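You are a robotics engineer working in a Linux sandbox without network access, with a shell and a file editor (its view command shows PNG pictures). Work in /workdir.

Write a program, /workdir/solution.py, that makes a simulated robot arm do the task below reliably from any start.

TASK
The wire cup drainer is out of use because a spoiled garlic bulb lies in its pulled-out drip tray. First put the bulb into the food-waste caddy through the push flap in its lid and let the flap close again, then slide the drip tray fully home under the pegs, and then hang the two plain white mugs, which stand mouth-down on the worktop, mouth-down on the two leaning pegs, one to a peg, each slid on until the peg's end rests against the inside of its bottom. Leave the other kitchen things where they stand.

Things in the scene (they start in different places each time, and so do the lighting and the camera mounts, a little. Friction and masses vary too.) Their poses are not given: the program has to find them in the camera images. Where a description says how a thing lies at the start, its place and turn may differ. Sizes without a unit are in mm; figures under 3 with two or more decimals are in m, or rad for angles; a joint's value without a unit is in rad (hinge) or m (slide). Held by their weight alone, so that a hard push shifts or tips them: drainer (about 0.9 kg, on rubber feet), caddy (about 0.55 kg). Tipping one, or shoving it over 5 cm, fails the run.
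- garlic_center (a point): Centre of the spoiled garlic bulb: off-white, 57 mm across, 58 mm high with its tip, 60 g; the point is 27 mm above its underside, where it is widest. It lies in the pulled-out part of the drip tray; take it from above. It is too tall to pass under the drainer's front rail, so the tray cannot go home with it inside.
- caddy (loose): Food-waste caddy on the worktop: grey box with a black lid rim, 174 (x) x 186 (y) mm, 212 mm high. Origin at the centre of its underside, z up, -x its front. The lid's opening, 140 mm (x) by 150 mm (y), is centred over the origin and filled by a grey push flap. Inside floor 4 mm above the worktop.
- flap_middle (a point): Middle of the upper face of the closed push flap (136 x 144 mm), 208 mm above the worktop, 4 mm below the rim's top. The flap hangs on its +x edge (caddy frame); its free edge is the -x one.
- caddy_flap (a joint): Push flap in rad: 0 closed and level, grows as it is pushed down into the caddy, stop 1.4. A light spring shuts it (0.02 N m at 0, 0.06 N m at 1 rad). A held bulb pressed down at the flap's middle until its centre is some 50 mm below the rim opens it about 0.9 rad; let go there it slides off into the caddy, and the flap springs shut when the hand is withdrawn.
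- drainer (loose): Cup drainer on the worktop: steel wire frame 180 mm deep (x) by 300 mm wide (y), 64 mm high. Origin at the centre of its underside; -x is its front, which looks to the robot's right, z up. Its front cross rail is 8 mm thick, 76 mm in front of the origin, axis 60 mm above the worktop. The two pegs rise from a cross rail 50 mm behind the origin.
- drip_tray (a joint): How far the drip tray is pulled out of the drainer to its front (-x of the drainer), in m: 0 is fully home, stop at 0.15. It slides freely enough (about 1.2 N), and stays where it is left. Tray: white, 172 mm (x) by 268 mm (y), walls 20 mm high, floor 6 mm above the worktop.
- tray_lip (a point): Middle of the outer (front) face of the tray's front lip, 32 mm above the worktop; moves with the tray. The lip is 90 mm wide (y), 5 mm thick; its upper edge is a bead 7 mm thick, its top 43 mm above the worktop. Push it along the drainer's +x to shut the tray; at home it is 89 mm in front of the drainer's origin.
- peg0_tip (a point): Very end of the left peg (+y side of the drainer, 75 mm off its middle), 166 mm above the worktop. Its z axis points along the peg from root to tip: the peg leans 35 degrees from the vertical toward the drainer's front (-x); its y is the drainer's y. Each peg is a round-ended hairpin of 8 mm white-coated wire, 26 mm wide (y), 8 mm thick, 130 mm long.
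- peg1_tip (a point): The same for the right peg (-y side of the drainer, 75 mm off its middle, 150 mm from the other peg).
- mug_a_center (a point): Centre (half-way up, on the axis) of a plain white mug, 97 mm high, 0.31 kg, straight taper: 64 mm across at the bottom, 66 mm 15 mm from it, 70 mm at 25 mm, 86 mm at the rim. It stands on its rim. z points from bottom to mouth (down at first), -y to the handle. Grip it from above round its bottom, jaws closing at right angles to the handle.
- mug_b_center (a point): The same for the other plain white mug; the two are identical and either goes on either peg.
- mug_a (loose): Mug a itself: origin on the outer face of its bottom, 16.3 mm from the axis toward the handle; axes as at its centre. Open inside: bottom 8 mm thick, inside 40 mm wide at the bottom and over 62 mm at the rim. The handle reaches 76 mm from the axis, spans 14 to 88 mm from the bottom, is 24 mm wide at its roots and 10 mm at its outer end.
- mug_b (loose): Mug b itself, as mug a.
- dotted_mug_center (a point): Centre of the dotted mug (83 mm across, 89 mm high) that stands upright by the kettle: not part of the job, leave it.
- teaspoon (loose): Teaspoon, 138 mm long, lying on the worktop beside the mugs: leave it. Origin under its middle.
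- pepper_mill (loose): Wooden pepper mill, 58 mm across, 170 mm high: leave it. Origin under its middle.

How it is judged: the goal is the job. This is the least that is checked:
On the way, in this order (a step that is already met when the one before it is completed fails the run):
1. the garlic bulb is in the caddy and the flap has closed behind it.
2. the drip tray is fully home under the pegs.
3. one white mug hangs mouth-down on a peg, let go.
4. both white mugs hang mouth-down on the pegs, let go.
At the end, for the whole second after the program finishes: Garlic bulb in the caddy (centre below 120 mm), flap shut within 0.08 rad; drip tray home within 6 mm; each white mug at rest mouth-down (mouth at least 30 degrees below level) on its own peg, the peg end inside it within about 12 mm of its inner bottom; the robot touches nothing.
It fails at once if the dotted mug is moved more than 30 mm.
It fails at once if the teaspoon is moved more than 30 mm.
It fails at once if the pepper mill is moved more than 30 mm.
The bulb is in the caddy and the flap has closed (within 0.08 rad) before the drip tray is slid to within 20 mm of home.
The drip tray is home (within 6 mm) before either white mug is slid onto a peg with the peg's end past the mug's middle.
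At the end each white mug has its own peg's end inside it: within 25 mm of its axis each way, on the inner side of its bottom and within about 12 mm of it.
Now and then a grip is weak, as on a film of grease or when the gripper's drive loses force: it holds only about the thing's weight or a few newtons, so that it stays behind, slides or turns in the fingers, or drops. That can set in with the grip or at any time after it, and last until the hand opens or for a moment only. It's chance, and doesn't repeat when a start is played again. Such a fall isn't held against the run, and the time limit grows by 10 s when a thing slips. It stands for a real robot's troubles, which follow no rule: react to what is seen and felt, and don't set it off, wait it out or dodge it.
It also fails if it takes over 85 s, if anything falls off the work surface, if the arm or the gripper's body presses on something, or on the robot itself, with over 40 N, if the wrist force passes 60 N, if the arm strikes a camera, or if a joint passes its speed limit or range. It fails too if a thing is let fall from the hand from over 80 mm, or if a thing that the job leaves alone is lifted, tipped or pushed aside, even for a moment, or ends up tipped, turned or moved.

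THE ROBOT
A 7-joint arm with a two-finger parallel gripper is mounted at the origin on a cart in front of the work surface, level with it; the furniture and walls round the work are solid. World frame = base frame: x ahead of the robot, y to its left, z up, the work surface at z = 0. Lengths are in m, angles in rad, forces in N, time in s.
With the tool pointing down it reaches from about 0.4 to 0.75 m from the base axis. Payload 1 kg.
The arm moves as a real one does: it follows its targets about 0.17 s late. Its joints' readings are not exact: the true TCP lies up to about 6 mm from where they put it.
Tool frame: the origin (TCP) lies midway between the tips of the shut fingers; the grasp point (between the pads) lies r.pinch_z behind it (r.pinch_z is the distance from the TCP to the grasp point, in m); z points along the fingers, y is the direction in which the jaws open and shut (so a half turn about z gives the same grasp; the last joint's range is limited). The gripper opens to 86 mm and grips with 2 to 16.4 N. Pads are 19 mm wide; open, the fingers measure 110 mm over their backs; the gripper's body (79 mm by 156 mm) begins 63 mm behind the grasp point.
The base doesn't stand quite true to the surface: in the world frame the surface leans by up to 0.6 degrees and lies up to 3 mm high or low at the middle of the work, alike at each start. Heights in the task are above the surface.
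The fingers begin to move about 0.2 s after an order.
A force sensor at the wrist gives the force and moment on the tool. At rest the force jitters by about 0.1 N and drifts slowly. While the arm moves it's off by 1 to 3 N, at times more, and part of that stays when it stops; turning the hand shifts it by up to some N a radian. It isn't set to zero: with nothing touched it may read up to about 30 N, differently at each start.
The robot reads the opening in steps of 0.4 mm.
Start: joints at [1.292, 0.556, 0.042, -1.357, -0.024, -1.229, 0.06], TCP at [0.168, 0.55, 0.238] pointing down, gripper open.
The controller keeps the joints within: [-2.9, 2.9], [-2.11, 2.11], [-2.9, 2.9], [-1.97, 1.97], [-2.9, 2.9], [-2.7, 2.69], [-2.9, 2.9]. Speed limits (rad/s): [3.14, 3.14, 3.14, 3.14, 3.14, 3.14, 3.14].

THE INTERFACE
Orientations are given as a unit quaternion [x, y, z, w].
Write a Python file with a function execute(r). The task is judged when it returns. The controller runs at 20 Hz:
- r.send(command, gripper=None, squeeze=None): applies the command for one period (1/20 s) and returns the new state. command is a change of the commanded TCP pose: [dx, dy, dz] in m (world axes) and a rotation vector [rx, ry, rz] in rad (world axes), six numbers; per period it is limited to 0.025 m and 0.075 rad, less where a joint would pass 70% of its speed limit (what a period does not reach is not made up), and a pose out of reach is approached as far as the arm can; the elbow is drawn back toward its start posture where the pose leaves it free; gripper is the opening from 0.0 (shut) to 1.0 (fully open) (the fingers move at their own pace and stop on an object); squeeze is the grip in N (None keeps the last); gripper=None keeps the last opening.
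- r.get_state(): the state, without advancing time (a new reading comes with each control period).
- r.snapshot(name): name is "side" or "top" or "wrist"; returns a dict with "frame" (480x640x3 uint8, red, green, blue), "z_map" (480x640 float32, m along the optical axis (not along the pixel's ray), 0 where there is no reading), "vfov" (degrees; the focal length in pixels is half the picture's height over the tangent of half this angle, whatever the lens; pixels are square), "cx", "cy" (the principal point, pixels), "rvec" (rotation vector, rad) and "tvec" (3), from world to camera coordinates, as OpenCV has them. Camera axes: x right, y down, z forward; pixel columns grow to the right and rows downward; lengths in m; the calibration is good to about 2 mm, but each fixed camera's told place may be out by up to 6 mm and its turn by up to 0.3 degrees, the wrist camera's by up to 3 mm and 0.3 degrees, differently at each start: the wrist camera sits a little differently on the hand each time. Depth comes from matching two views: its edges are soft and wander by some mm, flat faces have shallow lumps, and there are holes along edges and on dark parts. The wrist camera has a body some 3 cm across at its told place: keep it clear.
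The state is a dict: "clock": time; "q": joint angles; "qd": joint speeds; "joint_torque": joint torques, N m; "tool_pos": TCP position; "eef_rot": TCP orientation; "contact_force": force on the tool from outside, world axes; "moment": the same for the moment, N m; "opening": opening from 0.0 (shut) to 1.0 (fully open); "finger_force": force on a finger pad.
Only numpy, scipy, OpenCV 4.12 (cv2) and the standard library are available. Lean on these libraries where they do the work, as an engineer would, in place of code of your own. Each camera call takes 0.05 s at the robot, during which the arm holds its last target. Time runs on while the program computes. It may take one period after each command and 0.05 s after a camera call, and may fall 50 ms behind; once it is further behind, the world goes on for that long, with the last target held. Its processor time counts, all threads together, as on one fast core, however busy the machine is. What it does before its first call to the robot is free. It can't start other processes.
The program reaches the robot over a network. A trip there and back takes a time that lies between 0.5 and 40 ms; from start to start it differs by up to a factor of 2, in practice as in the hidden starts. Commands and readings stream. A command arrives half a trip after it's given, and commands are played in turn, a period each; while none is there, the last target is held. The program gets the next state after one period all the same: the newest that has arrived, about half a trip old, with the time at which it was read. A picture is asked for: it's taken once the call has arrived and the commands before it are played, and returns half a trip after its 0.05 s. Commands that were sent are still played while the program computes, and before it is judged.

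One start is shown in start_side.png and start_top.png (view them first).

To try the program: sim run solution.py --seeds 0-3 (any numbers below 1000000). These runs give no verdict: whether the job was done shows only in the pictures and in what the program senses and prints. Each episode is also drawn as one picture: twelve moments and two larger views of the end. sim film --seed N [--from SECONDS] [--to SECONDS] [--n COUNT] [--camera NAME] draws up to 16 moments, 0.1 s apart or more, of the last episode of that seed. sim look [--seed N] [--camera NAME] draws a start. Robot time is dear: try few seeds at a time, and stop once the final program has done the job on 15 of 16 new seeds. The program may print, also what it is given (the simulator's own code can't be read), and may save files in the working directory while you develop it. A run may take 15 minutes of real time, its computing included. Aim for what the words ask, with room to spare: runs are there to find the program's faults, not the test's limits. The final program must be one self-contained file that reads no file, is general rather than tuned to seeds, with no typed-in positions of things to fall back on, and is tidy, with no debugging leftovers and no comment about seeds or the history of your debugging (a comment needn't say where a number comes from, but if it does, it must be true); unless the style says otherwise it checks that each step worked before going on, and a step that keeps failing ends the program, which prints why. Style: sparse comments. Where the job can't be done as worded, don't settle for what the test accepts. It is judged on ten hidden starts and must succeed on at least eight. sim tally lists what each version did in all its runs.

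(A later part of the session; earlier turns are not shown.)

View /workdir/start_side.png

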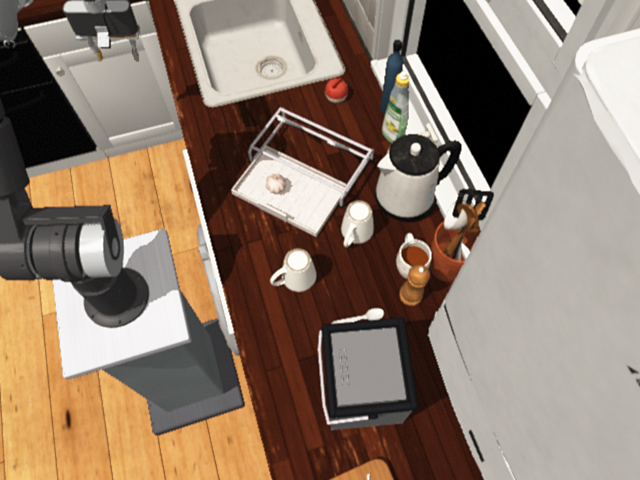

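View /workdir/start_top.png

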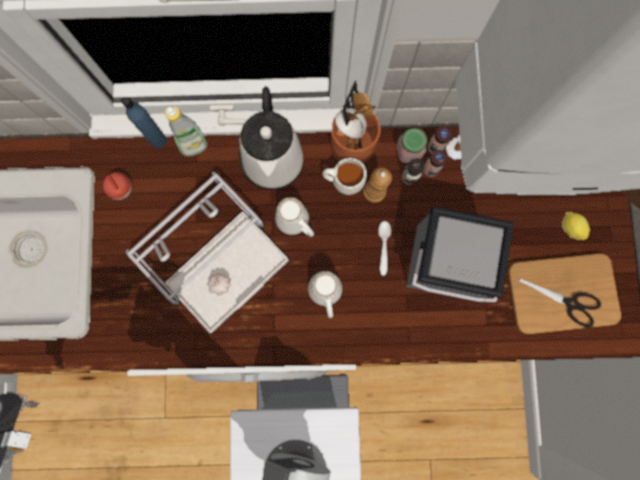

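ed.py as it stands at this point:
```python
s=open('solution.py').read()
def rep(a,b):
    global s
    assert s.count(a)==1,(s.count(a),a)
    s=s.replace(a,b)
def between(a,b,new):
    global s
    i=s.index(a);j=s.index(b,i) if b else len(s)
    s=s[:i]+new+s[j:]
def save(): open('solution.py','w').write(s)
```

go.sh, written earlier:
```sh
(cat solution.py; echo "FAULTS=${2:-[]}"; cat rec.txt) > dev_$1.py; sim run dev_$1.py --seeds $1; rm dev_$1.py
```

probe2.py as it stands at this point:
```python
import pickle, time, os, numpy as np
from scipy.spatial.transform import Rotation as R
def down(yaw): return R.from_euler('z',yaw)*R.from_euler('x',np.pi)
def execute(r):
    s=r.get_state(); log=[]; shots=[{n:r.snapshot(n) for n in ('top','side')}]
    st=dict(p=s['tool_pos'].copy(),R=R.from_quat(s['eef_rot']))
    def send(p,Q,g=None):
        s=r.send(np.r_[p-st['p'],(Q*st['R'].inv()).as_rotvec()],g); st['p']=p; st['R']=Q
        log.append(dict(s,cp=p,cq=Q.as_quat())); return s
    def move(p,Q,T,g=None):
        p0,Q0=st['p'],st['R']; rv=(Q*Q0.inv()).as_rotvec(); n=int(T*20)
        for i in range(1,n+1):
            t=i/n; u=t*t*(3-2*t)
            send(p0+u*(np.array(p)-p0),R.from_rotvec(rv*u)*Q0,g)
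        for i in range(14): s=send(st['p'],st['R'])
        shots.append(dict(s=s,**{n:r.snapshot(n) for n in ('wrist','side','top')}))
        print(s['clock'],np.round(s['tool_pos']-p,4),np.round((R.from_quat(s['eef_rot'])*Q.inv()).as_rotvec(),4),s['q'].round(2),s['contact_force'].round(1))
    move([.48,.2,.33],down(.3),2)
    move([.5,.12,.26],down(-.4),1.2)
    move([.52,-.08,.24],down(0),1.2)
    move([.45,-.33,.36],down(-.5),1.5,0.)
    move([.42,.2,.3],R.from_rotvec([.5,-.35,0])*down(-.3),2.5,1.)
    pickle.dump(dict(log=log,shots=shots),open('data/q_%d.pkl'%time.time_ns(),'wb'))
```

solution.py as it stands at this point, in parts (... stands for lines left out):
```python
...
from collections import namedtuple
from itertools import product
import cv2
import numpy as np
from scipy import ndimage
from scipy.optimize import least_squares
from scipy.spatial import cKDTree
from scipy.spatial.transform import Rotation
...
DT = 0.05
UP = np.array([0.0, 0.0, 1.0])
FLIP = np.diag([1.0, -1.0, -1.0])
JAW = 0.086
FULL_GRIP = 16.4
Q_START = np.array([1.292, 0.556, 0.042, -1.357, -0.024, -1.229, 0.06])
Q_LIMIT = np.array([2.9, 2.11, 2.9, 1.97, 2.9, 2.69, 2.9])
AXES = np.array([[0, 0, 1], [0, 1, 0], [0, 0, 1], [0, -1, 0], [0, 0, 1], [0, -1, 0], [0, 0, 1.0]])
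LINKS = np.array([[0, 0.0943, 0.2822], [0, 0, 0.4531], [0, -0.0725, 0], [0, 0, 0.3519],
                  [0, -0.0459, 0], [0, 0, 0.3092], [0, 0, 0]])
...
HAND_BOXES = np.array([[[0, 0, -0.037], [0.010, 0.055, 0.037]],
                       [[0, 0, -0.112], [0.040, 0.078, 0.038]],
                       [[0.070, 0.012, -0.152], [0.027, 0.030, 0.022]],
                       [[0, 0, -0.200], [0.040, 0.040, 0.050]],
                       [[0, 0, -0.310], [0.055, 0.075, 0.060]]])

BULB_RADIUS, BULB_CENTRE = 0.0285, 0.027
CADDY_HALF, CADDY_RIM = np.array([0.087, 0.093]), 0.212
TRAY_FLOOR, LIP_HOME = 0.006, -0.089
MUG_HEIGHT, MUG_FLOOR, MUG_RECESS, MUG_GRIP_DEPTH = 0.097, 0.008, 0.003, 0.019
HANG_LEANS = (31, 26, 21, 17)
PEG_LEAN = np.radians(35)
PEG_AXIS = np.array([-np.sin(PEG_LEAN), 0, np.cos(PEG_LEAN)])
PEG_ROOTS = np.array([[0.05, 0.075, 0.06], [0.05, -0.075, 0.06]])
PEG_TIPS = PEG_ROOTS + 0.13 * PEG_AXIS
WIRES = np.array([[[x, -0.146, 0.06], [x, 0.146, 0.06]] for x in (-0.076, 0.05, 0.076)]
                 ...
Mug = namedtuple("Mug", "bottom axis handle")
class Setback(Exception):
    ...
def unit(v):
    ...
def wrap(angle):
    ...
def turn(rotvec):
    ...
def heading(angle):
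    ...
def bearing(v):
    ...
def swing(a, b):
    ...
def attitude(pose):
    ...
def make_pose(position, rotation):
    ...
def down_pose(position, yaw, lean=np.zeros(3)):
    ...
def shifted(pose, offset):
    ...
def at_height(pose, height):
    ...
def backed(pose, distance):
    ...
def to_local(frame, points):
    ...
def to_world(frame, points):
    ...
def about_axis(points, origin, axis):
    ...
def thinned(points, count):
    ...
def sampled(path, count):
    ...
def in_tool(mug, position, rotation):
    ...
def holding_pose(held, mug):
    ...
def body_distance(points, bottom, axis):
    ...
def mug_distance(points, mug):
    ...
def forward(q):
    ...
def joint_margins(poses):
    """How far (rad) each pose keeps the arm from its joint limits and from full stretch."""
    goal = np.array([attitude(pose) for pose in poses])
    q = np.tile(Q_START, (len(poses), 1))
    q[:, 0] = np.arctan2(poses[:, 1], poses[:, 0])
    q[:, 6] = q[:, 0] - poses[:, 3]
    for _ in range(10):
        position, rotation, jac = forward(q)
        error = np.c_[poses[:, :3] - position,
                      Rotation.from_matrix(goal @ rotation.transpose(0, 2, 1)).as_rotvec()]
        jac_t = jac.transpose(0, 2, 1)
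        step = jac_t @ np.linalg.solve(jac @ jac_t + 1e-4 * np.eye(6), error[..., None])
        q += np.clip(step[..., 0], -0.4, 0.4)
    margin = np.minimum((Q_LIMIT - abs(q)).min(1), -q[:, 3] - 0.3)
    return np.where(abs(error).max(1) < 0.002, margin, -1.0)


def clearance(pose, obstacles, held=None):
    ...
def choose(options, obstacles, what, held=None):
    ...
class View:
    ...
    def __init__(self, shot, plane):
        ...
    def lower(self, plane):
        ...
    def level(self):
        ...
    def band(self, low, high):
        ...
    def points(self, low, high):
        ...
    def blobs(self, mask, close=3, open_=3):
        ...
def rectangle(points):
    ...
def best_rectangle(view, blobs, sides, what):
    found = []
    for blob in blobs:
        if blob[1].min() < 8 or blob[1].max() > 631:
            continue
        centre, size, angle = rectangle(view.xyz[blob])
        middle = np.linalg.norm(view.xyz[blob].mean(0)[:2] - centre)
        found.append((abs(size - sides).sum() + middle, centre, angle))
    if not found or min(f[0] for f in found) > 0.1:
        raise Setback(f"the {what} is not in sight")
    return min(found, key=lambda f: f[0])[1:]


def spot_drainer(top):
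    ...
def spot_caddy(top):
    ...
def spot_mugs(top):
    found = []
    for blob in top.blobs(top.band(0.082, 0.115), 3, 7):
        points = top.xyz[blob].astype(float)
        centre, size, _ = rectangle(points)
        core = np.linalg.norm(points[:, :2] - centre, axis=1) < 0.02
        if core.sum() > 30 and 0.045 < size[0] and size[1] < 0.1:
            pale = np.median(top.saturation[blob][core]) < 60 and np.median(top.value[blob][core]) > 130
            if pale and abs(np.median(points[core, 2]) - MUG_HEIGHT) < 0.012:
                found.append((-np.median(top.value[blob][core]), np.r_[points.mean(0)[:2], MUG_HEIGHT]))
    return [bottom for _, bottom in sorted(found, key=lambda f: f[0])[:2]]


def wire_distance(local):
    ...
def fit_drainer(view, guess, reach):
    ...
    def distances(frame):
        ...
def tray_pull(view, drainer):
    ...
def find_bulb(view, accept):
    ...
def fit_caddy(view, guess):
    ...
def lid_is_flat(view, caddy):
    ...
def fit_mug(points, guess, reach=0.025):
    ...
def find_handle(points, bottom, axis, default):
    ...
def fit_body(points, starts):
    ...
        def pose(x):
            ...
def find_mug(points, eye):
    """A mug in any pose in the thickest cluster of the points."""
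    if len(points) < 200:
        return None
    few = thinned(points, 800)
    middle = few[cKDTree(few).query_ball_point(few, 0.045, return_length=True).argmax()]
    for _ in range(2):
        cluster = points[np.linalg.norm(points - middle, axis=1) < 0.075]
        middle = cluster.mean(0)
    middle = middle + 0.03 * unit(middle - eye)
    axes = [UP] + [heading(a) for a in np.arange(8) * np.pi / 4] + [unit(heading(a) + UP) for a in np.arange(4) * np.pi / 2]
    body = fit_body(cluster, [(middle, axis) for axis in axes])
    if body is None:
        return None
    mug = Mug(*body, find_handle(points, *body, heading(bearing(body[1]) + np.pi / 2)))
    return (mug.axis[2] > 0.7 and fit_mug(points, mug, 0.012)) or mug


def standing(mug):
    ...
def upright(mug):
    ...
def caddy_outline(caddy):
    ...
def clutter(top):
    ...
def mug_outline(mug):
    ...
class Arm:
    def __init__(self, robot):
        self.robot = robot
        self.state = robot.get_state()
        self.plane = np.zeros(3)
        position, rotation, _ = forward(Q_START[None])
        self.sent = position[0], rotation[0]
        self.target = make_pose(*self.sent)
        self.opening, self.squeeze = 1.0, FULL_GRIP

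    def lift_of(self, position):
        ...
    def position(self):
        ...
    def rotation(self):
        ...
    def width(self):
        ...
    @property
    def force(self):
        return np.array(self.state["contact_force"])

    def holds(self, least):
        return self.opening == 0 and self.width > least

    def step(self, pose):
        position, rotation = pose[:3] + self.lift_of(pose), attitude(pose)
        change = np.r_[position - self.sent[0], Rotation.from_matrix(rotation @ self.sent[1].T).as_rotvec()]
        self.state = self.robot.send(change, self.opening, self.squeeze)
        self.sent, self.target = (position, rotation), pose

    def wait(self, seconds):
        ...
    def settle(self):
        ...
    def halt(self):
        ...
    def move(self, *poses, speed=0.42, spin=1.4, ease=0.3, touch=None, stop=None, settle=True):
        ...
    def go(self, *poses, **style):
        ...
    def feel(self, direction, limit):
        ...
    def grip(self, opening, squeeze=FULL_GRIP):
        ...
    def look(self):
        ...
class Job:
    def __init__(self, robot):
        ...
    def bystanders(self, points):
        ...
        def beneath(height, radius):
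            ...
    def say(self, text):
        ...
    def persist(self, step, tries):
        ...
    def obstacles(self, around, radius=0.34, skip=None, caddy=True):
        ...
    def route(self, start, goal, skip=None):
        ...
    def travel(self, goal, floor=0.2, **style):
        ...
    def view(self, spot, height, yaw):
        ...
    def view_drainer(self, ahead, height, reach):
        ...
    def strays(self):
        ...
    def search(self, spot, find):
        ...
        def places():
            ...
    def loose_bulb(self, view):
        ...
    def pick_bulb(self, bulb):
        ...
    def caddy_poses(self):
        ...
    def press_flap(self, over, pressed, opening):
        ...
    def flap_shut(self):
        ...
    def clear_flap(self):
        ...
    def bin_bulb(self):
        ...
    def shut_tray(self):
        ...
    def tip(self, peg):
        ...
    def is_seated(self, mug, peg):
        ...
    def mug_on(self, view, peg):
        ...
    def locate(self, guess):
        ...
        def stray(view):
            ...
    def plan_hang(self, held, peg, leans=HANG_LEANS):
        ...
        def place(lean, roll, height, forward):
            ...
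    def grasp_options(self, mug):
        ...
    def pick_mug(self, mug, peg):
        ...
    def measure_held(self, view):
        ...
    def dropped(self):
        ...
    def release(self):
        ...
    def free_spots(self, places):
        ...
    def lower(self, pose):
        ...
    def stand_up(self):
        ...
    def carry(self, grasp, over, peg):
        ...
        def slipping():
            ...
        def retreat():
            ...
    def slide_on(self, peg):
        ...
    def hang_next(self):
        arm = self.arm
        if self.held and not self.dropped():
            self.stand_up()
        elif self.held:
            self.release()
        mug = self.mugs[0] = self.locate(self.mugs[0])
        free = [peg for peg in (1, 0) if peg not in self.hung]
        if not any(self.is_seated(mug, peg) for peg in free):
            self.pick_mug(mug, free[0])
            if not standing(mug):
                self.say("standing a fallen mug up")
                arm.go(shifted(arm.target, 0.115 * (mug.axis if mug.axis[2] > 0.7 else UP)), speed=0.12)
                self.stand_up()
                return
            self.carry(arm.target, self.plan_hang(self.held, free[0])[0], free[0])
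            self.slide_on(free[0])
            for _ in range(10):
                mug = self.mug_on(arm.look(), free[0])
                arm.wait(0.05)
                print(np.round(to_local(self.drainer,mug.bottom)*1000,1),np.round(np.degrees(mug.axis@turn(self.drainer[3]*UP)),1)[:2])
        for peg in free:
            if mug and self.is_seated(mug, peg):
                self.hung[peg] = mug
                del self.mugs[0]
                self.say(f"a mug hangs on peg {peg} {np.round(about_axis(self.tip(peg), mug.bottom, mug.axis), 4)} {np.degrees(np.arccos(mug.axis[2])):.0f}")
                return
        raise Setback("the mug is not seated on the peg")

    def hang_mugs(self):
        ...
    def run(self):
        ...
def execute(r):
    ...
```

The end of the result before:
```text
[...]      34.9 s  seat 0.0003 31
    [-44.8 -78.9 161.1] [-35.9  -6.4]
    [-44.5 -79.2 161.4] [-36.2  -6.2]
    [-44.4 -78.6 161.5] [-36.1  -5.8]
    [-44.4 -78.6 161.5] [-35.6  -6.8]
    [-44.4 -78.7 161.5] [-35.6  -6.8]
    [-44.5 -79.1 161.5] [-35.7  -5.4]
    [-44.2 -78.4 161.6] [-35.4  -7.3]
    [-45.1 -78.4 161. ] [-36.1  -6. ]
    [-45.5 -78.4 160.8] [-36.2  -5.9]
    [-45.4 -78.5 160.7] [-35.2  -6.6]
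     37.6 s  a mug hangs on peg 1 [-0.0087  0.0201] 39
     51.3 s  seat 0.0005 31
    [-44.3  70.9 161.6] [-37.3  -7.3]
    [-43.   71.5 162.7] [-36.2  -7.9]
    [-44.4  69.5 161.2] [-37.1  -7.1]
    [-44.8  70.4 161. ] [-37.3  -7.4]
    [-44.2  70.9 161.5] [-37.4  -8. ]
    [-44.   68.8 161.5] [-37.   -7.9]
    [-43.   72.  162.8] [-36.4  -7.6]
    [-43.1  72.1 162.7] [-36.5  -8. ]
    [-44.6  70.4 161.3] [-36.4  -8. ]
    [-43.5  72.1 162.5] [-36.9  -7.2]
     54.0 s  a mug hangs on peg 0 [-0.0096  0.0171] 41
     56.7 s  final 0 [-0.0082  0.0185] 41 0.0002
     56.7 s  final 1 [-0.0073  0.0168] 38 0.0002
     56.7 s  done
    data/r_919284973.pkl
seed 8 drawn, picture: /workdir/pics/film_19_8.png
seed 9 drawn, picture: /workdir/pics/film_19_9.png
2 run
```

```bash
cd /workdir; rm data/r_905463461.pkl data/r_919284973.pkl; python3 - <<'E'
from ed import *
between("            for _ in range(10):\n                mug = self.mug_on","        for peg in free:","            mug = self.mug_on(arm.look(), free[0])\n")
save()
E
sed -i "s/shots.append(dict(d,name=n,state=r.get_state()))/shots.append(dict(d,z_map=d['z_map'],name=n,state=r.get_state()))/; s/shots=shots),open/shots=shots[:2]+shots[2:][-26:]),open/" rec.txt; wc solution.py; sed -n 575,1200p solution.py
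```

View /workdir/pics/film_19_9.png

```text
 1193  6420 55937 solution.py
            if still and miss < 0.003 and twist < 0.03:
                return
        if still and (miss > 0.008 or twist > 0.03):
            # The controller has dropped part of the motion, so order the rest again.
            goal = self.target
            self.sent = np.array(self.state["tool_pos"]), self.rotation
            self.target = make_pose(self.position, self.rotation)
            self.target[3] = goal[3] + wrap(self.target[3] - goal[3])
            self.move(goal, speed=0.1, spin=0.6, settle=False)
            self.wait(0.3)

    def halt(self):
        """Take back the part of the command that the arm has not yet carried out."""
        goal = np.r_[self.position, self.target[3:]]
        steps = int(np.linalg.norm(goal - self.target) / 0.015) + 1
        for pose in np.linspace(self.target, goal, steps + 1)[1:]:
            self.step(pose)

    def move(self, *poses, speed=0.42, spin=1.4, ease=0.3, touch=None, stop=None, settle=True):
        """Go through the poses with rounded corners; False if a knock, `touch` or `stop` ended the move."""
        path = np.array([self.target, *poses])
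        legs = np.diff(path, axis=0)
        last_joint = np.diff(np.arctan2(path[:, 1], path[:, 0]) - path[:, 3])
        durations = np.max([np.linalg.norm(legs[:, :3], axis=1) / speed,
                            np.linalg.norm(legs[:, 3:], axis=1) / spin, abs(last_joint) / 1.7], axis=0)
        times = np.r_[0, np.cumsum(durations + 1e-6)]
        window = np.hanning(round(ease / DT) + 3)[1:-1]
        ticks = np.arange(1 - len(window), np.ceil(times[-1] / DT) + len(window)) * DT
        samples = np.array([np.convolve(np.interp(ticks, times, column), window / window.sum(), "valid")
                            for column in path.T]).T[1:]
        rest = self.force
        for pose in [*samples, *[path[-1]] * (3 * settle)]:
            self.step(pose)
            if np.linalg.norm(self.force - rest) > 16 or (touch and touch()):
                self.halt()
                return False
            if stop and stop():
                return False
        if settle:
            self.settle()
        return True

    def go(self, *poses, **style):
        if not self.move(*poses, **style):
            raise Setback("the hand ran into something")

    def feel(self, direction, limit):
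        """A test for being pushed back against `direction` by `limit` more than now."""
        rest = self.force
        return lambda: (rest - self.force) @ direction > limit

    def grip(self, opening, squeeze=FULL_GRIP):
        self.opening, self.squeeze = opening, squeeze
        self.wait(0.3)
        widths = [self.width]
        while len(widths) < 30 and (len(widths) < 4 or abs(widths[-1] - widths[-3]) > 0.0005):
            self.wait(DT)
            widths.append(self.width)

    def look(self):
        return View(self.robot.snapshot("wrist"), self.plane)


# ---------------------------------------------------------------- the job

class Job:
    def __init__(self, robot):
        self.robot = robot
        self.arm = Arm(robot)
        self.first_views = {name: View(robot.snapshot(name), None) for name in ("top", "side")}
        top = self.first_views["top"]
        self.arm.plane = top.plane
        self.drainer, self.caddy = spot_drainer(top), spot_caddy(top)
        self.mugs = [Mug(bottom, UP, -heading(bearing(bottom))) for bottom in spot_mugs(top)]
        if len(self.mugs) < 2:
            raise Setback("the two white mugs are not in sight")
        self.hung = {}
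        self.held = None
        self.bulb = None
        self.pull = None
        self.registered = False
        self.fixed = self.bystanders(clutter(top))

    def bystanders(self, points):
        """The points that belong to none of the things of the job."""
        def beneath(height, radius):
            return cKDTree(points[points[:, 2] > height, :2]).query(points[:, :2])[0] < radius

        x, y, _ = to_local(self.drainer, points).T
        own = (abs(x + 0.06) < 0.18) & (abs(y) < 0.17) & ~beneath(0.18, 0.02)
        own |= (abs(to_local(self.caddy, points)[:, :2]) < CADDY_HALF + 0.025).all(1) & ~beneath(0.25, 0.002)
        for mug in self.mugs:
            for centre, radius, height in ((mug.bottom, 0.055, 0.115), (mug.bottom + 0.04 * mug.handle, 0.065, 0.1)):
                own |= (np.linalg.norm((points - centre)[:, :2], axis=1) < radius) & (points[:, 2] < height)
        return points[~own]

    def say(self, text):
        print(f"{self.arm.state['clock']:5.1f} s  {text}")

    def persist(self, step, tries):
        """Repeat a step until it reports that its part of the job is done."""
        reason = "no progress"
        for _ in range(tries):
            try:
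                if step():
                    return
            except Setback as setback:
                reason = str(setback)
                self.say(f"setback: {reason}")
        raise Setback(f"{step.__name__} keeps failing: {reason}")

    def obstacles(self, around, radius=0.34, skip=None, caddy=True):
        wires = np.linspace(WIRES[:, 0], WIRES[:, 1], 16).reshape(-1, 3)
        parts = [self.fixed, to_world(self.drainer, wires)] + [caddy_outline(self.caddy)] * caddy
        parts += [mug_outline(mug) for mug in [*self.mugs, *self.hung.values()] if mug is not skip]
        points = np.concatenate(parts)
        return points[np.linalg.norm(points[:, :2] - around[:2], axis=1) < radius]

    def route(self, start, goal, skip=None):
        """Corners of a free way between two poses."""
        options = []
        for inward, rise in product((0, 0.04, 0.08, -0.04), (0, 0.04, 0.08)):
            corners = [start + share * (goal - start) for share in (0.1, 0.9)]
            corners = [shifted(pose, rise * UP - inward * heading(bearing(pose))) for pose in corners] + [goal]
            options.append((15 * abs(inward) + 10 * rise, sampled([start, *corners], 16), corners))
        radius = 0.25 + np.linalg.norm(goal[:2] - start[:2]) / 2
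        return choose(options, self.obstacles((start + goal) / 2, radius, skip), "travel", self.held)[2]

    def travel(self, goal, floor=0.2, **style):
        """Go to the goal, staying above the height `floor` on the way."""
        start, end = (at_height(pose, max(pose[2], floor)) for pose in (self.arm.target, goal))
        self.arm.go(start, *self.route(start, end), goal, **style)

    def view(self, spot, height, yaw):
        """Look down on a spot with the hand open."""
        options = []
        for swivel, back, rise in product((0, 0.3, -0.3, 0.6, -0.6),
                                          (0, 0.03, -0.03, 0.06, -0.06, 0.12, -0.12, 0.2), (0, 0.05)):
            place = np.r_[spot[:2] - back * unit(spot[:2]), height + rise]
            options.append((abs(swivel) + 20 * abs(back) + 10 * rise, [down_pose(place, yaw + swivel)]))
        if self.arm.opening < 1 and self.arm.target[2] < 0.2:
            self.arm.grip(1.0)
        self.arm.opening = 1.0
        self.travel(choose(options, self.obstacles(spot, 0.45), "get a view")[1][0])
        return self.arm.look()

    def view_drainer(self, ahead, height, reach):
        """Look down on the drainer and measure its pose and the tray's pull anew."""
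        for rise in (0, 0.05):
            spot = to_world(self.drainer, [-ahead - rise, 0.015, 0])
            view = self.view(spot, height + rise, self.drainer[3] - np.pi / 2)
            view.level()
            self.arm.plane = view.plane
            frame = fit_drainer(view, self.drainer, reach + rise / 2)
            pull = None if frame is None else tray_pull(view, frame)
            if pull is not None:
                self.drainer, self.pull = frame, pull
                return view
        raise Setback("cannot make out the drainer and its tray")

    def strays(self):
        """Places where a fixed camera sees something pale that was not there at the start."""
        tall = np.r_[self.fixed[self.fixed[:, 2] > 0.03], caddy_outline(self.caddy)]
        tall, spots = cKDTree(tall[:, :2]), []
        for name, before in self.first_views.items():
            now = View(self.robot.snapshot(name), before.plane)
            risen = before.valid & (now.height - before.height > 0.018)
            for blob in now.blobs(now.band(0.028, 0.18) & now.pale & risen, 3, 9):
                spot = np.median(now.xyz[blob], axis=0).astype(float)
                known = spots + [mug.bottom for mug in self.hung.values()]
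                if (spot[0] > 0.25 and np.linalg.norm(spot[:2]) < 0.85 and tall.query(spot[:2])[0] > 0.015
                        and all(np.linalg.norm((spot - other)[:2]) > 0.06 for other in known)):
                    spots.append(spot)
        return spots[:3]

    def search(self, spot, find):
        """Look for a lost thing round the spot, then wherever the fixed cameras suggest."""
        def places():
            yield spot
            yield from self.strays()
            yield to_world(self.drainer, [-0.05, 0, 0])
            yield from self.strays()

        for place in places():
            found = find(self.view(place, 0.28, bearing(place)))
            if found is not None:
                return found
        return None

    # ------------------------------------------------------------ bulb

    def loose_bulb(self, view):
        known = self.obstacles(view.eye, 0.6)
        known = cKDTree(known[known[:, 2] > 0.03, :2])
        return find_bulb(view, lambda centre: known.query(centre[:2])[0] > 0.015)

    def pick_bulb(self, bulb):
        arm = self.arm
        options = []
        for swivel, (lean, toward) in product(np.radians(np.arange(-160, 200, 20)),
                                              [(0, 0), *product((0.15, 0.3, 0.5), np.arange(4) * np.pi / 2)]):
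            grasp = down_pose(bulb, self.drainer[3] + swivel, lean * heading(bearing(bulb) + toward))
            grasp = backed(grasp, -self.robot.pinch_z)
            dislike = 0.3 * abs(grasp[3] - arm.target[3]) + 0.4 * abs(np.sin(swivel)) + 5 * lean
            if abs(attitude(grasp)[2, 1]) < 0.2:
                options.append((dislike, [backed(grasp, 0.1), grasp]))
        above, grasp = choose(options, self.obstacles(bulb), "take the bulb")[1]
        self.travel(above)
        seen = find_bulb(arm.look(), lambda centre: np.linalg.norm(centre - bulb) < 0.04)
        if seen is not None:
            above, grasp = shifted(above, seen - bulb), shifted(grasp, seen - bulb)
        if not arm.move(backed(grasp, 0.06), grasp, speed=0.16, touch=arm.feel(-UP, 7)):
            arm.go(above)
            raise Setback("the fingers did not get round the bulb")
        arm.grip(0.0)
        return above

    def caddy_poses(self):
        """Hand poses over the flap and pressed into it, with the jaws along the hinge."""
        options = []
        centre = to_world(self.caddy, [0, 0, CADDY_RIM - 0.05])
        for flip, swivel, lean in product((0, np.pi), (0, 0.2, -0.2, 0.4, -0.4), (0, -0.08, 0.08, -0.16)):
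            pressed = down_pose(centre, self.caddy[3] + flip + swivel, lean * heading(self.caddy[3]))
            pressed = backed(pressed, -self.robot.pinch_z)
            options.append((0.5 * flip + 2 * abs(swivel) + 12 * abs(lean), [shifted(pressed, 0.115 * UP), pressed]))
        return choose(options, self.obstacles(self.caddy, caddy=False), "reach into the caddy")[1]

    def press_flap(self, over, pressed, opening):
        """From over the caddy, press the flap down, set the jaws and come out.

        Returns whether the bulb was still in the hand when the flap was open.
        """
        arm = self.arm
        caddy = fit_caddy(arm.look(), self.caddy)
        over, pressed = (shifted(pose, (caddy - self.caddy)[:3]) for pose in (over, pressed))
        self.caddy = caddy
        arm.move(shifted(pressed, 0.09 * UP), pressed, speed=0.13, touch=arm.feel(-UP, 7))
        if arm.position[2] > pressed[2] + 0.015:
            arm.go(over, speed=0.16)
            raise Setback("the flap does not give way")
        delivered = arm.holds(0.04)
        arm.grip(opening)
        arm.wait(0.3)
        arm.go(shifted(over, 0.02 * UP), speed=0.18)
        return delivered

    def flap_shut(self):
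        for _ in range(3):
            if lid_is_flat(self.arm.look(), self.caddy):
                return True
            self.arm.wait(0.3)
        return False

    def clear_flap(self):
        """See that the flap shuts, poking through whatever keeps it open."""
        over, pressed = self.caddy_poses()
        if np.linalg.norm(self.arm.target - over) > 0.05:
            self.travel(shifted(over, 0.02 * UP), over[2])
        for _ in range(2):
            if self.flap_shut():
                return
            self.arm.grip(0.0)
            self.press_flap(*self.caddy_poses(), 0.0)
        if not self.flap_shut():
            raise Setback("the flap does not shut")

    def bin_bulb(self):
        arm = self.arm
        above = arm.target
        if not arm.holds(0.04):
            if self.bulb is None:
                self.bulb = self.search(arm.position, self.loose_bulb)
            if self.bulb is None:
                raise Setback("the bulb is nowhere in sight")
            bulb, self.bulb = self.bulb, None
            above = self.pick_bulb(bulb)
        over, pressed = self.caddy_poses()
        lifted = at_height(above, max(above[2], 0.15))
        share = np.clip(1 - 0.2 / np.linalg.norm(over[:2] - lifted[:2]), 0, 1)
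        high = at_height(lifted + share * (over - lifted), over[2])
        arrived = arm.holds(0.04) and arm.move(above, lifted, *self.route(lifted, high), *self.route(high, over),
                                               stop=lambda: not arm.holds(0.04))
        if not arrived and (arm.holds(0.04) or abs(to_local(self.caddy, arm.position)[:2]).max() > 0.17):
            raise Setback("the bulb did not come along")
        delivered = arrived and arm.holds(0.04) and self.press_flap(over, pressed, 0.92)
        self.clear_flap()
        if not delivered:
            self.say("the bulb dropped at the caddy")
            self.bulb = self.search(to_world(self.caddy, [0, 0.2, 0]), self.loose_bulb)
            if self.bulb is not None:
                raise Setback("the bulb fell beside the caddy")
        self.say("the bulb is in the caddy and the flap is shut")
        return True

    # ------------------------------------------------------------ tray

    def shut_tray(self):
        arm = self.arm
        inward = heading(self.drainer[3])
        options = []
        for flip, lean, side in product((0, np.pi), (0, 0.12, -0.12, 0.24, -0.3, -0.5), (0, -0.025, 0.025)):
            touch = LIP_HOME - 0.0095 - 0.018 * max(lean, 0)
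            start, home = (down_pose(to_world(self.drainer, [x, side, 0.024]), self.drainer[3] + flip, lean * inward)
                           for x in (touch - self.pull - 0.016, touch))
            home[3] = start[3] + wrap(home[3] - start[3])
            dislike = 0.3 * abs(start[3] - arm.target[3]) + 4 * abs(lean) + 20 * abs(side)
< truncated lines 308-327 >
...----------------------------------------------------------- mugs

    def tip(self, peg):
        return to_world(self.drainer, PEG_TIPS[peg])

    def is_seated(self, mug, peg):
        along, off = about_axis(self.tip(peg), mug.bottom, mug.axis)
        return abs(along + MUG_FLOOR) < 0.008 and off < 0.025 and mug.axis[2] > 0.6

    def mug_on(self, view, peg):
        axis = unit(UP - 0.45 * heading(self.drainer[3]))
        guess = Mug(self.tip(peg) + MUG_FLOOR * axis, axis, -heading(self.drainer[3]))
        return fit_mug(view.points(0.07, 0.22), guess, 0.03)

    def locate(self, guess):
        """Find the mug that was last known at `guess`, in whatever pose it now is."""
        def stray(view):
            points = thinned(view.xyz[view.band(0.026, 0.21) & view.solid & view.pale].astype(float), 12000)
            others = [mug for mug in [*self.mugs, *self.hung.values()] if mug is not guess]
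            free = wire_distance(to_local(self.drainer, points)) > 0.012
            free &= cKDTree(np.r_[self.fixed, caddy_outline(self.caddy)]).query(points, distance_upper_bound=0.02)[0] > 1
            for mug in others:
                free &= mug_distance(points, mug) > 0.012
            return find_mug(points[free & (points[:, 0] > 0.25)], view.eye)

        view = self.view(guess.bottom - 0.02 * heading(bearing(guess.bottom)), 0.22, bearing(guess.bottom))
        mug = fit_mug(view.points(0.02, 0.13), guess)
        if mug and standing(mug) and not self.registered:
            self.fixed += (mug.bottom - guess.bottom) * [1, 1, 0]
        self.registered = True
        if not (mug and standing(mug)):
            mug = stray(view) or self.search(guess.bottom, stray)
            if mug is None:
                raise Setback("a mug is nowhere in sight")
            mug = stray(self.view(mug.bottom - 0.04 * mug.axis, 0.25, bearing(mug.bottom))) or mug
        return upright(mug) if standing(mug) else mug

    def plan_hang(self, held, peg, leans=HANG_LEANS):
        """Hand poses with the held mug over a peg and seated on it, and the mug's final axis.

        The mug comes over the peg's end nearly upright and leans as it goes on. The more it
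        leans, the nearer to its upper wall the end is put, as that is how it hangs at rest.
        """
        tip, front = self.tip(peg), -heading(self.drainer[3])

        def place(lean, roll, height, forward):
            axis = np.cos(lean) * UP + np.sin(lean) * front
            downhill = np.cos(lean) * front - np.sin(lean) * UP
            return Mug(tip + height * axis + forward * downhill, axis, turn(roll * axis) @ downhill)

        options = []
        for lean, roll in product(leans, (0, 0.4, -0.4, 0.8, -0.8)):
            over = place(np.radians(10), roll, MUG_HEIGHT + 0.024, -0.003)
            seated = place(np.radians(lean), roll, MUG_FLOOR, np.interp(lean, [15, 21, 31], [-0.003, 0, 0.01]))
            poses = [holding_pose(held, over), holding_pose(held, seated)]
            options.append((0.12 * (leans[0] - lean) + abs(roll), poses, seated.axis))
        obstacles = self.obstacles(tip)
        _, (over, seated), axis = choose(options, obstacles[np.linalg.norm(obstacles - tip, axis=1) > 0.06], "hang a mug")
        return over, seated, axis

    def grasp_options(self, mug):
        """Grips round the mug's bottom: from over the bottom if it faces up, else across the body."""
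        lying = mug.axis[2] < 0.7
        reference = unit(UP - mug.axis[2] * mug.axis) if lying else -mug.handle
        swivels = (0, 0.2, -0.2) if lying else (0, 0.25, -0.25, 0.5, -0.5, 0.75, -0.75, 0.95, -0.95)
        pitches = (0.4, 0.7, 0.95, 1.2, 1.45, 1.7) if lying else (0, 0.17, -0.17, 0.3, -0.3, 0.5, -0.5)
        options = []
        for flip, swivel, pitch in product((0, np.pi), swivels, pitches):
            x = turn(swivel * mug.axis) @ reference
            rotation = np.c_[x, np.cross(x, mug.axis), -mug.axis] @ turn([0, -pitch, 0]) @ turn(flip * UP)
            if lying:
                grasp = make_pose(mug.bottom - 0.011 * mug.axis + 0.007 * rotation[:, 2], rotation)
                dislike, approach = 3 * abs(pitch - 0.95), -rotation[:, 2]
            else:
                grasp = make_pose(mug.bottom - (MUG_GRIP_DEPTH - 0.005 * abs(pitch)) * mug.axis, rotation)
                dislike, approach = 4 * abs(pitch), mug.axis
            if rotation[2, 2] < -0.65:
                options.append((dislike + 0.4 * flip + 1.5 * abs(swivel), [shifted(grasp, 0.06 * approach), grasp]))
        return options

    def pick_mug(self, mug, peg):
        """Grip a mug; if it stands on the worktop, in such a way that it can be hung on the peg."""
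        arm = self.arm
        options, obstacles = self.grasp_options(mug), self.obstacles(mug.bottom, skip=mug)
        if not standing(mug):
            obstacles = obstacles[body_distance(obstacles, mug.bottom, mug.axis) > 0]
        while True:
            best = choose(options, obstacles, "grip a mug")
            above, grasp = best[1]
            held = in_tool(mug, grasp[:3], attitude(grasp))
            try:
                if standing(mug):
                    self.plan_hang(held, peg)
                break
            except Setback:
                options = [option for option in options if option is not best]
        approach = unit(above[:3] - grasp[:3])
        self.travel(above)
        seen = fit_mug(arm.look().points(0.02, mug.bottom[2] + 0.025), mug, 0.015) if mug.axis[2] > 0.7 else None
        if seen:
            grasp = shifted(grasp, seen.bottom - mug.bottom)
        if not arm.move(shifted(grasp, 0.032 * approach), grasp, speed=0.1, touch=arm.feel(-approach, 6)):
            arm.go(above)
            raise Setback("the fingers did not get round the mug")
        arm.grip(0.0)
        if self.dropped():
            raise Setback("the grip missed the mug")
        self.mugs = [other for other in self.mugs if other is not mug]
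        self.held = held

    def measure_held(self, view):
        """Update the pose of the mug in the hand; returns how far it has turned."""
        arm, old = self.arm, self.held
        if self.dropped():
            raise Setback("the mug slipped out")
        points = (view.points(0.015, 1.0) - arm.position) @ arm.rotation
        points = points[(abs(points[:, 1]) < arm.width / 2 - 0.002) & (points[:, 2] > -0.05)]
        seen = fit_mug(points, old)
        if seen is None:
            axes = [turn([0, pitch, 0]) @ old.axis for pitch in (0, 0.5, -0.5, 1, -1)]
            seen = fit_body(points[np.linalg.norm(points, axis=1) < 0.1], [(-0.03 * axis, axis) for axis in axes])
        if seen is None:
            raise Setback("cannot make out the mug in the hand")
        turned = swing(old.axis, seen[1])
        self.held = Mug(seen[0], seen[1], turn(turned) @ old.handle)
        return np.linalg.norm(turned)

    def dropped(self):
        return not self.arm.holds(0.058)

    def release(self):
        """Open the hand, note where the mug was, and back off."""
        arm, held = self.arm, self.held
        self.held = None
        mug = Mug(arm.position + arm.rotation @ held.bottom, arm.rotation @ held.axis, arm.rotation @ held.handle)
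        self.mugs.insert(0, upright(mug._replace(bottom=np.r_[mug.bottom[:2], MUG_HEIGHT])))
        if not self.dropped():
            arm.grip(1.0)
        arm.go(backed(arm.target, 0.07), speed=0.18)

    def free_spots(self, places):
        """Which of the places on the worktop leave room for a mug."""
        obstacles = self.obstacles(places.mean(0), 0.6)
        x, y, _ = to_local(self.drainer, places).T
        room = cKDTree(obstacles[:, :2]).query(places[:, :2])[0]
        return (room > 0.06) & ((x < -0.145) | (abs(y) > 0.2)) & (places[:, 0] > 0.34)

    def lower(self, pose):
        """Lower the held mug onto the worktop at about the hand pose given."""
        arm = self.arm
        near = at_height(pose, min(arm.target[2], pose[2] + 0.022))
        if arm.move(at_height(pose, arm.target[2]), near, speed=0.3, stop=self.dropped):
            arm.move(shifted(pose, -0.006 * UP), speed=0.04, ease=0.1, touch=arm.feel(-UP, 2.5), stop=self.dropped)
        self.release()

    def stand_up(self):
        """Put the held mug mouth-down on a free part of the worktop."""
        arm = self.arm
        rings = [r * heading(a) for r in (0.05, 0.1, 0.16, 0.23) for a in np.arange(10) * np.pi / 5]
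        spots = np.r_[arm.position[:2], MUG_HEIGHT] + np.array([np.zeros(3)] + rings)
        spots = spots[self.free_spots(spots)]
        for _ in range(3):
            turned = self.measure_held(arm.look())
            if turned < 0.08 and len(spots) == 1:
                break
            options = []
            for spot, swivel in product(spots, np.arange(-4, 4) * np.pi / 4):
                pose = holding_pose(self.held, Mug(spot, UP, -heading(bearing(spot) + swivel)))
                dislike = (6 * np.linalg.norm(pose[:2] - arm.target[:2]) + 0.3 * abs(swivel)
                           + (0.5 if len(spots) > 1 else 5) * abs(pose[3] - arm.target[3]))
                options.append((dislike, [shifted(pose, 0.04 * UP), pose], spot))
            _, (above, pose), spot = choose(options, self.obstacles(arm.position, 0.5), "put a mug down", self.held)
            self.travel(above, 0.2 if len(spots) > 1 else 0, speed=0.3, ease=0.45)
            spots = spot[None]
        self.lower(pose)

    def carry(self, grasp, over, peg):
        """Take the held mug low over the worktop to the front of the drainer, then up and over the peg."""
        arm = self.arm
        width = arm.width

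        def slipping():
            return arm.width < width - 0.0009 or arm.state["finger_force"] < 0.5 * FULL_GRIP

        arm.move(shifted(grasp, 0.03 * UP), speed=0.1, stop=slipping)
        if slipping():
            self.lower(grasp)
            raise Setback("the mug slipped as it was lifted")
        self.measure_held(arm.look())
        options = []
        for ahead, share, bow, rise in product((0.17, 0.21), (1, 0, -0.6), (0, 0.06, -0.05), (0.04, 0.13)):
            start = shifted(grasp, rise * UP)
            foot = np.r_[to_world(self.drainer, [-ahead, share * PEG_TIPS[peg, 1], 0])[:2], start[2], over[3],
                         (turn((over[3] - grasp[3]) * UP) @ np.r_[grasp[4:], 0])[:2]]
            middle = shifted((start + foot) / 2, -bow * heading(bearing(start + foot)))
            path = [start, middle, foot, at_height(foot, over[2] + 0.01)]
            dislike = 12 * (ahead - 0.17) + 0.3 * (1 - share) + 6 * abs(bow) + 1.5 * (rise > 0.1)
            options.append((dislike, sampled(path, 16), path))
        obstacles = self.obstacles((grasp + over) / 2, 0.45)
        _, way, path = choose(options, obstacles, "carry the mug", self.held)

        def retreat():
            return self.dropped() or (slipping() and to_local(self.drainer, arm.target[:3])[0] < -0.14)

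        if arm.move(*path, over, speed=0.3, ease=0.45, stop=retreat):
            return
        if not self.dropped() and slipping():
            way = np.array([path[0], *way])
            way = way[self.free_spots(way[:, :3]) | (np.arange(len(way)) == 0)]
            self.lower(at_height(way[np.linalg.norm(way[:, :2] - arm.target[:2], axis=1).argmin()], grasp[2]))
        raise Setback("the mug slipped or was knocked on the way")

    def slide_on(self, peg):
        arm = self.arm
        leans = HANG_LEANS
        for _ in range(3):
            view = arm.look()
            frame = fit_drainer(view, self.drainer, 0.01)
            if frame is not None:
                self.drainer = frame
            if self.measure_held(view) > 0.17:
                leans = (15,)
            over, seated, axis = self.plan_hang(self.held, peg, leans)
            if np.linalg.norm((over - arm.target) * [1, 1, 1, 0.03, 0.1, 0.1]) > 0.02:
                arm.go(over, speed=0.12, spin=0.8)
                continue
            near = seated + 0.075 * (over - seated)
            if arm.move(over, near, speed=0.12, touch=arm.feel(-axis, 7.5), stop=self.dropped):
                arm.move(shifted(seated, -0.004 * axis), speed=0.025, ease=0.1,
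                         touch=arm.feel(-axis, 2.5), stop=self.dropped)
            self.say(f"seat {(arm.position - seated[:3]) @ axis:.4f} {np.degrees(np.arccos(axis[2])):.0f}")
            if (arm.position - seated[:3]) @ axis < 0.03 or self.dropped():
                self.release()
                return
            arm.go(over, speed=0.11)
        raise Setback("the mug does not go onto the peg")

    def hang_next(self):
        arm = self.arm
        if self.held and not self.dropped():
            self.stand_up()
        elif self.held:
            self.release()
        mug = self.mugs[0] = self.locate(self.mugs[0])
        free = [peg for peg in (1, 0) if peg not in self.hung]
        if not any(self.is_seated(mug, peg) for peg in free):
            self.pick_mug(mug, free[0])
            if not standing(mug):
                self.say("standing a fallen mug up")
                arm.go(shifted(arm.target, 0.115 * (mug.axis if mug.axis[2] > 0.7 else UP)), speed=0.12)
                self.stand_up()
                return
            self.carry(arm.target, self.plan_hang(self.held, free[0])[0], free[0])
            self.slide_on(free[0])
            mug = self.mug_on(arm.look(), free[0])
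        for peg in free:
            if mug and self.is_seated(mug, peg):
                self.hung[peg] = mug
                del self.mugs[0]
                self.say(f"a mug hangs on peg {peg} {np.round(about_axis(self.tip(peg), mug.bottom, mug.axis), 4)} {np.degrees(np.arccos(mug.axis[2])):.0f}")
                return
        raise Setback("the mug is not seated on the peg")

    def hang_mugs(self):
        if self.mugs or self.held:
            self.hang_next()
        if self.mugs or self.held:
            return False
        view = self.view_drainer(0.06, 0.29, 0.01)
        for peg in (0, 1):
            mug = self.mug_on(view, peg)
            if mug and self.is_seated(mug, peg):
                self.say(f"final {peg} {np.round(about_axis(self.tip(peg), mug.bottom, mug.axis), 4)} {np.degrees(np.arccos(mug.axis[2])):.0f} {self.pull:.4f}")
                self.hung[peg] = mug
            else:
                self.mugs.append(self.hung.pop(peg))
        return not self.mugs

    def run(self):
        self.bulb = self.loose_bulb(self.view_drainer(0.09, 0.33, 0.04))
        self.persist(self.bin_bulb, 4)
        self.persist(self.shut_tray, 3)
        self.mugs.sort(key=lambda mug: np.linalg.norm(mug.bottom - to_world(self.drainer, [-0.17, 0, 0])))
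        self.persist(self.hang_mugs, 7)
        if self.pull > 0.005:
            self.persist(self.shut_tray, 2)
        self.say("done")


def execute(r):
    try:
        Job(r).run()
    except Setback as setback:
        print(f"Stopped: {setback}")
```

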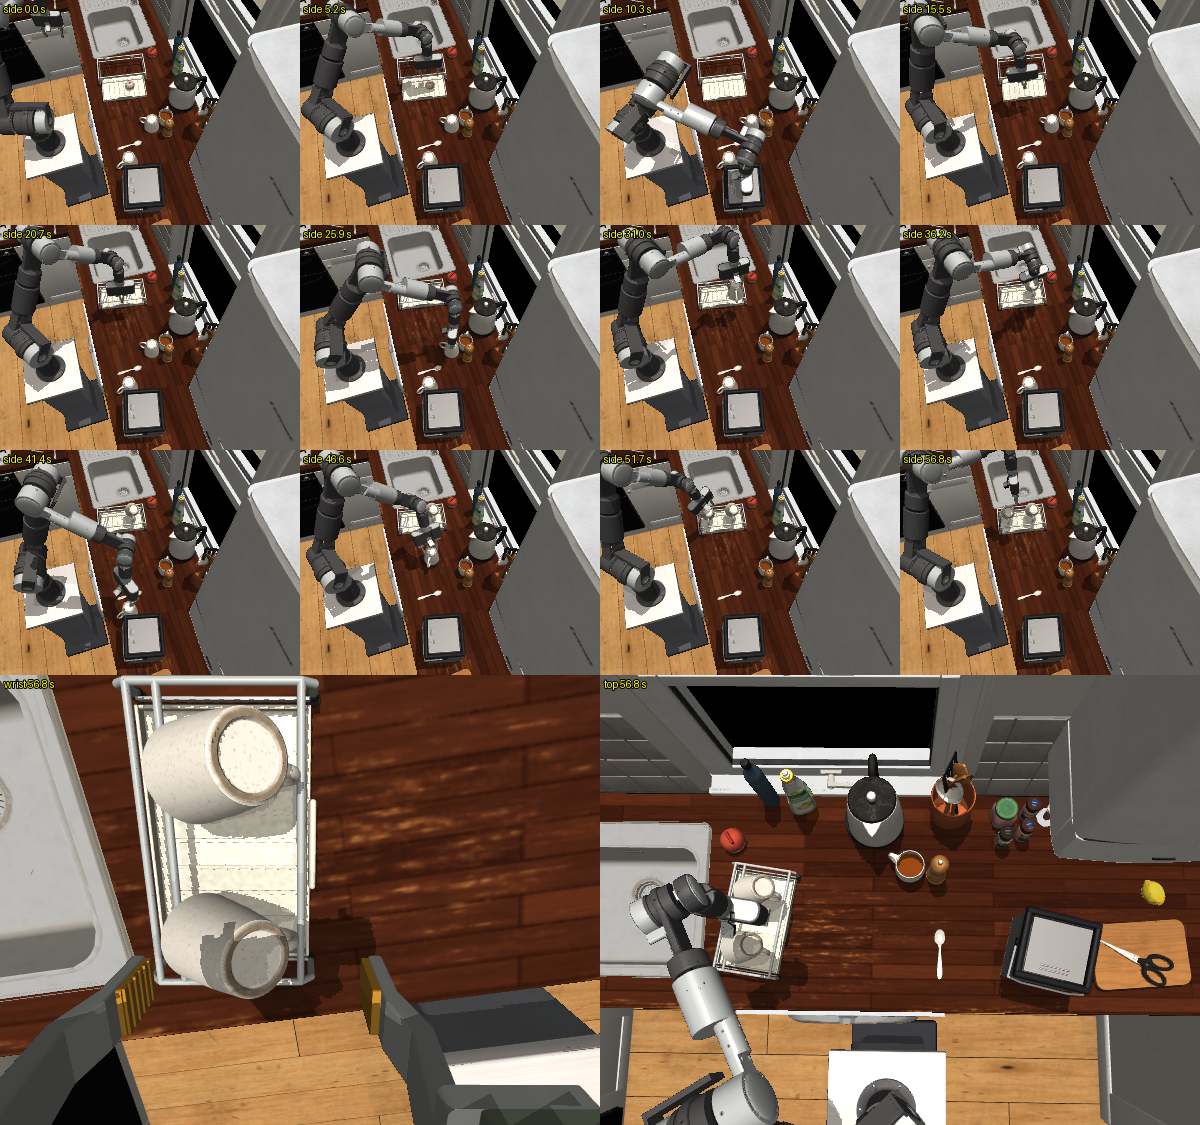

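```bash
cd /workdir; python3 - <<'E'
from ed import *
rep('''    found = []
    for blob in view.blobs(view.band(0.03, 0.072) & (view.saturation < 110), 3, 15):
''','''    mask = view.band(0.03, 0.072) & (view.saturation < 110)
    tall = thinned(view.points(0.078, min(0.225, view.eye[2] - 0.16)), 4000)
    if len(tall):
        mask[mask] = np.isinf(cKDTree(tall[:, :2]).query(view.xyz[mask][:, :2], distance_upper_bound=0.012)[0])
    found = []
    for blob in view.blobs(mask, 3, 15):
''')
rep('''    middle = middle + 0.03 * unit(middle - eye)
''','''    if np.sqrt(np.linalg.eigvalsh(np.cov(cluster.T))[1]) < 0.01:
        return None
    middle = middle + 0.03 * unit(middle - eye)
''')
rep('''    axes = [UP] + [heading(a) for a in np.arange(8) * np.pi / 4] + [unit(heading(a) + UP) for a in np.arange(4) * np.pi / 2]
''','''    level = [heading(a) for a in np.arange(8) * np.pi / 4]
    axes = [UP, *level, *(unit(axis + UP) for axis in level[::2])]
''')
rep('''            free = wire_distance(to_local(self.drainer, points)) > 0.012
            free &= cKDTree(np.r_[self.fixed, caddy_outline(self.caddy)]).query(points, distance_upper_bound=0.02)[0] > 1
''','''            local = to_local(self.drainer, points)
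            lip = (abs(local - [LIP_HOME - self.pull, 0, 0]) < [0.012, 0.052, 0.048]).all(1)
            free = ~lip & (wire_distance(local) > 0.012)
            known = cKDTree(np.r_[self.fixed, caddy_outline(self.caddy)])
            free &= np.isinf(known.query(points, distance_upper_bound=0.018)[0])
''')
rep('''        arm.grip(0.0)
        return above
''','''        arm.grip(0.0)
        if arm.weak():
            arm.grip(1.0)
            self.bulb = bulb
            raise Setback("the grip on the bulb is weak")
        return above
''')
rep('''    def step(self, pose):''','''    def weak(self):
        return self.state["finger_force"] < 0.5 * FULL_GRIP

    def step(self, pose):''')
rep('''arm.width < width - 0.0009 or arm.state["finger_force"] < 0.5 * FULL_GRIP''',"arm.width < width - 0.0013 or arm.weak()")
rep("self.opening, self.squeeze = 1.0, FULL_GRIP","self.opening = 1.0")
rep("self.opening, self.squeeze)","self.opening, FULL_GRIP)")
rep("def grip(self, opening, squeeze=FULL_GRIP):\n        self.opening, self.squeeze = opening, squeeze","def grip(self, opening):\n        self.opening = opening")
rep("0.003, 0.019","0.003, 0.023")
rep('''                grasp = make_pose(mug.bottom - (MUG_GRIP_DEPTH - 0.005 * abs(pitch)) * mug.axis, rotation)
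''','''                depth = MUG_GRIP_DEPTH - 0.005 * abs(pitch) - 0.004 * (abs(swivel) > 0.6)
                grasp = make_pose(mug.bottom - depth * mug.axis, rotation)
''')
rep("shifted(grasp, 0.032 * approach)","shifted(grasp, 0.036 * approach)")
rep("near = at_height(pose, min(arm.target[2], pose[2] + 0.022))","near = at_height(pose, min(arm.target[2], pose[2] + MUG_GRIP_DEPTH))")
rep("def route(self, start, goal, skip=None):","def route(self, start, goal):")
rep("radius, skip), \"travel\"","radius), \"travel\"")
rep('''        _, (over, seated), axis = choose(options, obstacles[np.linalg.norm(obstacles - tip, axis=1) > 0.06], "hang a mug")
''','''        obstacles = obstacles[np.linalg.norm(obstacles - tip, axis=1) > 0.06]
        _, (over, seated), axis = choose(options, obstacles, "hang a mug")
''')
rep("        self.held = Mug(seen[0]","        self.say(f'held {np.round(seen[0],4)} {np.degrees(turned).round(0)} {arm.width:.4f}')\n        self.held = Mug(seen[0]")
save()
E
sh go.sh 10 "[dict(bulb=('open',1.8),mug=('open',3.5))]" > o1 & sh go.sh 11 "[dict(bulb=('weak',0),mug=('open',2.7))]" >o2 & sh go.sh 12 "[dict(bulb=('open',2.1),mug=('weak',3.0))]" > o3; wait; cat o1 o2 o3
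```

```text
seed 10: ran (45.15 s, 0.92 s of it while the program computed)
  peaks (forces smoothed over 0.04 s; joint_speed as a share of its limit): {'wrist_N': 7.36, 'joint_speed': 0.46}
  printed:
    faults {'bulb': ('open', 1.8), 'mug': ('open', 3.5)}
    inject at 8.6667 [ 0.491 -0.026  0.215]
      9.3 s  setback: the bulb did not come along
     23.0 s  the bulb is in the caddy and the flap is shut
     34.3 s  the tray is home (0.5 mm)
     39.8 s  held [ 0.0019 -0.0012 -0.0233] [-0.  2.  0.] 0.0686
    inject at 42.4083 [0.627 0.213 0.267]
     43.0 s  setback: cannot make out the mug in the hand
     43.0 s  setback: cannot make out the mug in the hand
     43.0 s  setback: cannot make out the mug in the hand
     43.0 s  setback: cannot make out the mug in the hand
     43.0 s  setback: cannot make out the mug in the hand
     43.0 s  setback: cannot make out the mug in the hand
     43.0 s  setback: cannot make out the mug in the hand
    Stopped: hang_mugs keeps failing: cannot make out the mug in the hand
    data/r_1127972897.pkl
seed 10 drawn, picture: /workdir/pics/film_21_10.png
1 run
seed 11: ran (38.66 s, 0.72 s of it while the program computed)
  peaks (forces smoothed over 0.04 s; joint_speed as a share of its limit): {'wrist_N': 4.02, 'joint_speed': 0.57}
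  printed:
    faults {'bulb': ('weak', 0), 'mug': ('open', 2.7)}
    inject at 7.45 [0.564 0.087 0.02 ]
      8.2 s  setback: the grip on the bulb is weak
     19.0 s  the bulb is in the caddy and the flap is shut
     28.1 s  the tray is home (1.1 mm)
     34.1 s  held [ 0.0023  0.0003 -0.0232] [0. 2. 0.] 0.0682
    inject at 35.9 [0.604 0.087 0.273]
     36.4 s  setback: cannot make out the mug in the hand
     36.4 s  setback: cannot make out the mug in the hand
     36.4 s  setback: cannot make out the mug in the hand
     36.4 s  setback: cannot make out the mug in the hand
     36.4 s  setback: cannot make out the mug in the hand
     36.4 s  setback: cannot make out the mug in the hand
     36.4 s  setback: cannot make out the mug in the hand
    Stopped: hang_mugs keeps failing: cannot make out the mug in the hand
    data/r_1127626900.pkl
seed 11 drawn, picture: /workdir/pics/film_20_11.png
1 run
seed 12: ran (80.99 s, 1.06 s of it while the program computed)
  peaks (forces smoothed over 0.04 s; joint_speed as a share of its limit): {'wrist_N': 5.87, 'joint_speed': 0.56}
  printed:
    faults {'bulb': ('open', 2.1), 'mug': ('weak', 3.0)}
    inject at 9.4667 [ 0.426 -0.353  0.271]
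     10.7 s  the bulb dropped at the caddy
     14.3 s  the bulb is in the caddy and the flap is shut
     23.9 s  the tray is home (1.2 mm)
     29.1 s  held [ 0.0019  0.     -0.0234] [0. 2. 0.] 0.0675
    inject at 31.15 [0.575 0.169 0.277]
     31.4 s  setback: the mug slipped or was knocked on the way
     41.4 s  standing a fallen mug up
     42.9 s  held [ 0.0106  0.0002 -0.0137] [ -0. -92.  -0.] 0.0650
     44.8 s  held [ 0.0125  0.0007 -0.0103] [ 0. -1. -0.] 0.0628
     56.9 s  held [ 0.0018 -0.0002 -0.0232] [0. 1. 0.] 0.0675
     60.2 s  held [ 0.0018  0.     -0.0229] [ 1. -2. -0.] 0.0675
     62.5 s  seat -0.0001 31
     64.1 s  a mug hangs on peg 1 [-0.009   0.0187] 38
     70.1 s  held [ 0.0016 -0.0003 -0.0233] [-1.  0.  0.] 0.0675
     73.4 s  held [ 0.0011 -0.0001 -0.0233] [ 0.  0. -0.] 0.0675
     75.7 s  seat 0.0009 31
     77.2 s  a mug hangs on peg 0 [-0.0096  0.018 ] 38
     79.5 s  final 0 [-0.0074  0.0163] 36 0.0003
     79.5 s  final 1 [-0.0085  0.017 ] 39 0.0003
     79.5 s  done
    data/r_1256493754.pkl
seed 12 drawn, picture: /workdir/pics/film_22_12.png
1 run
```

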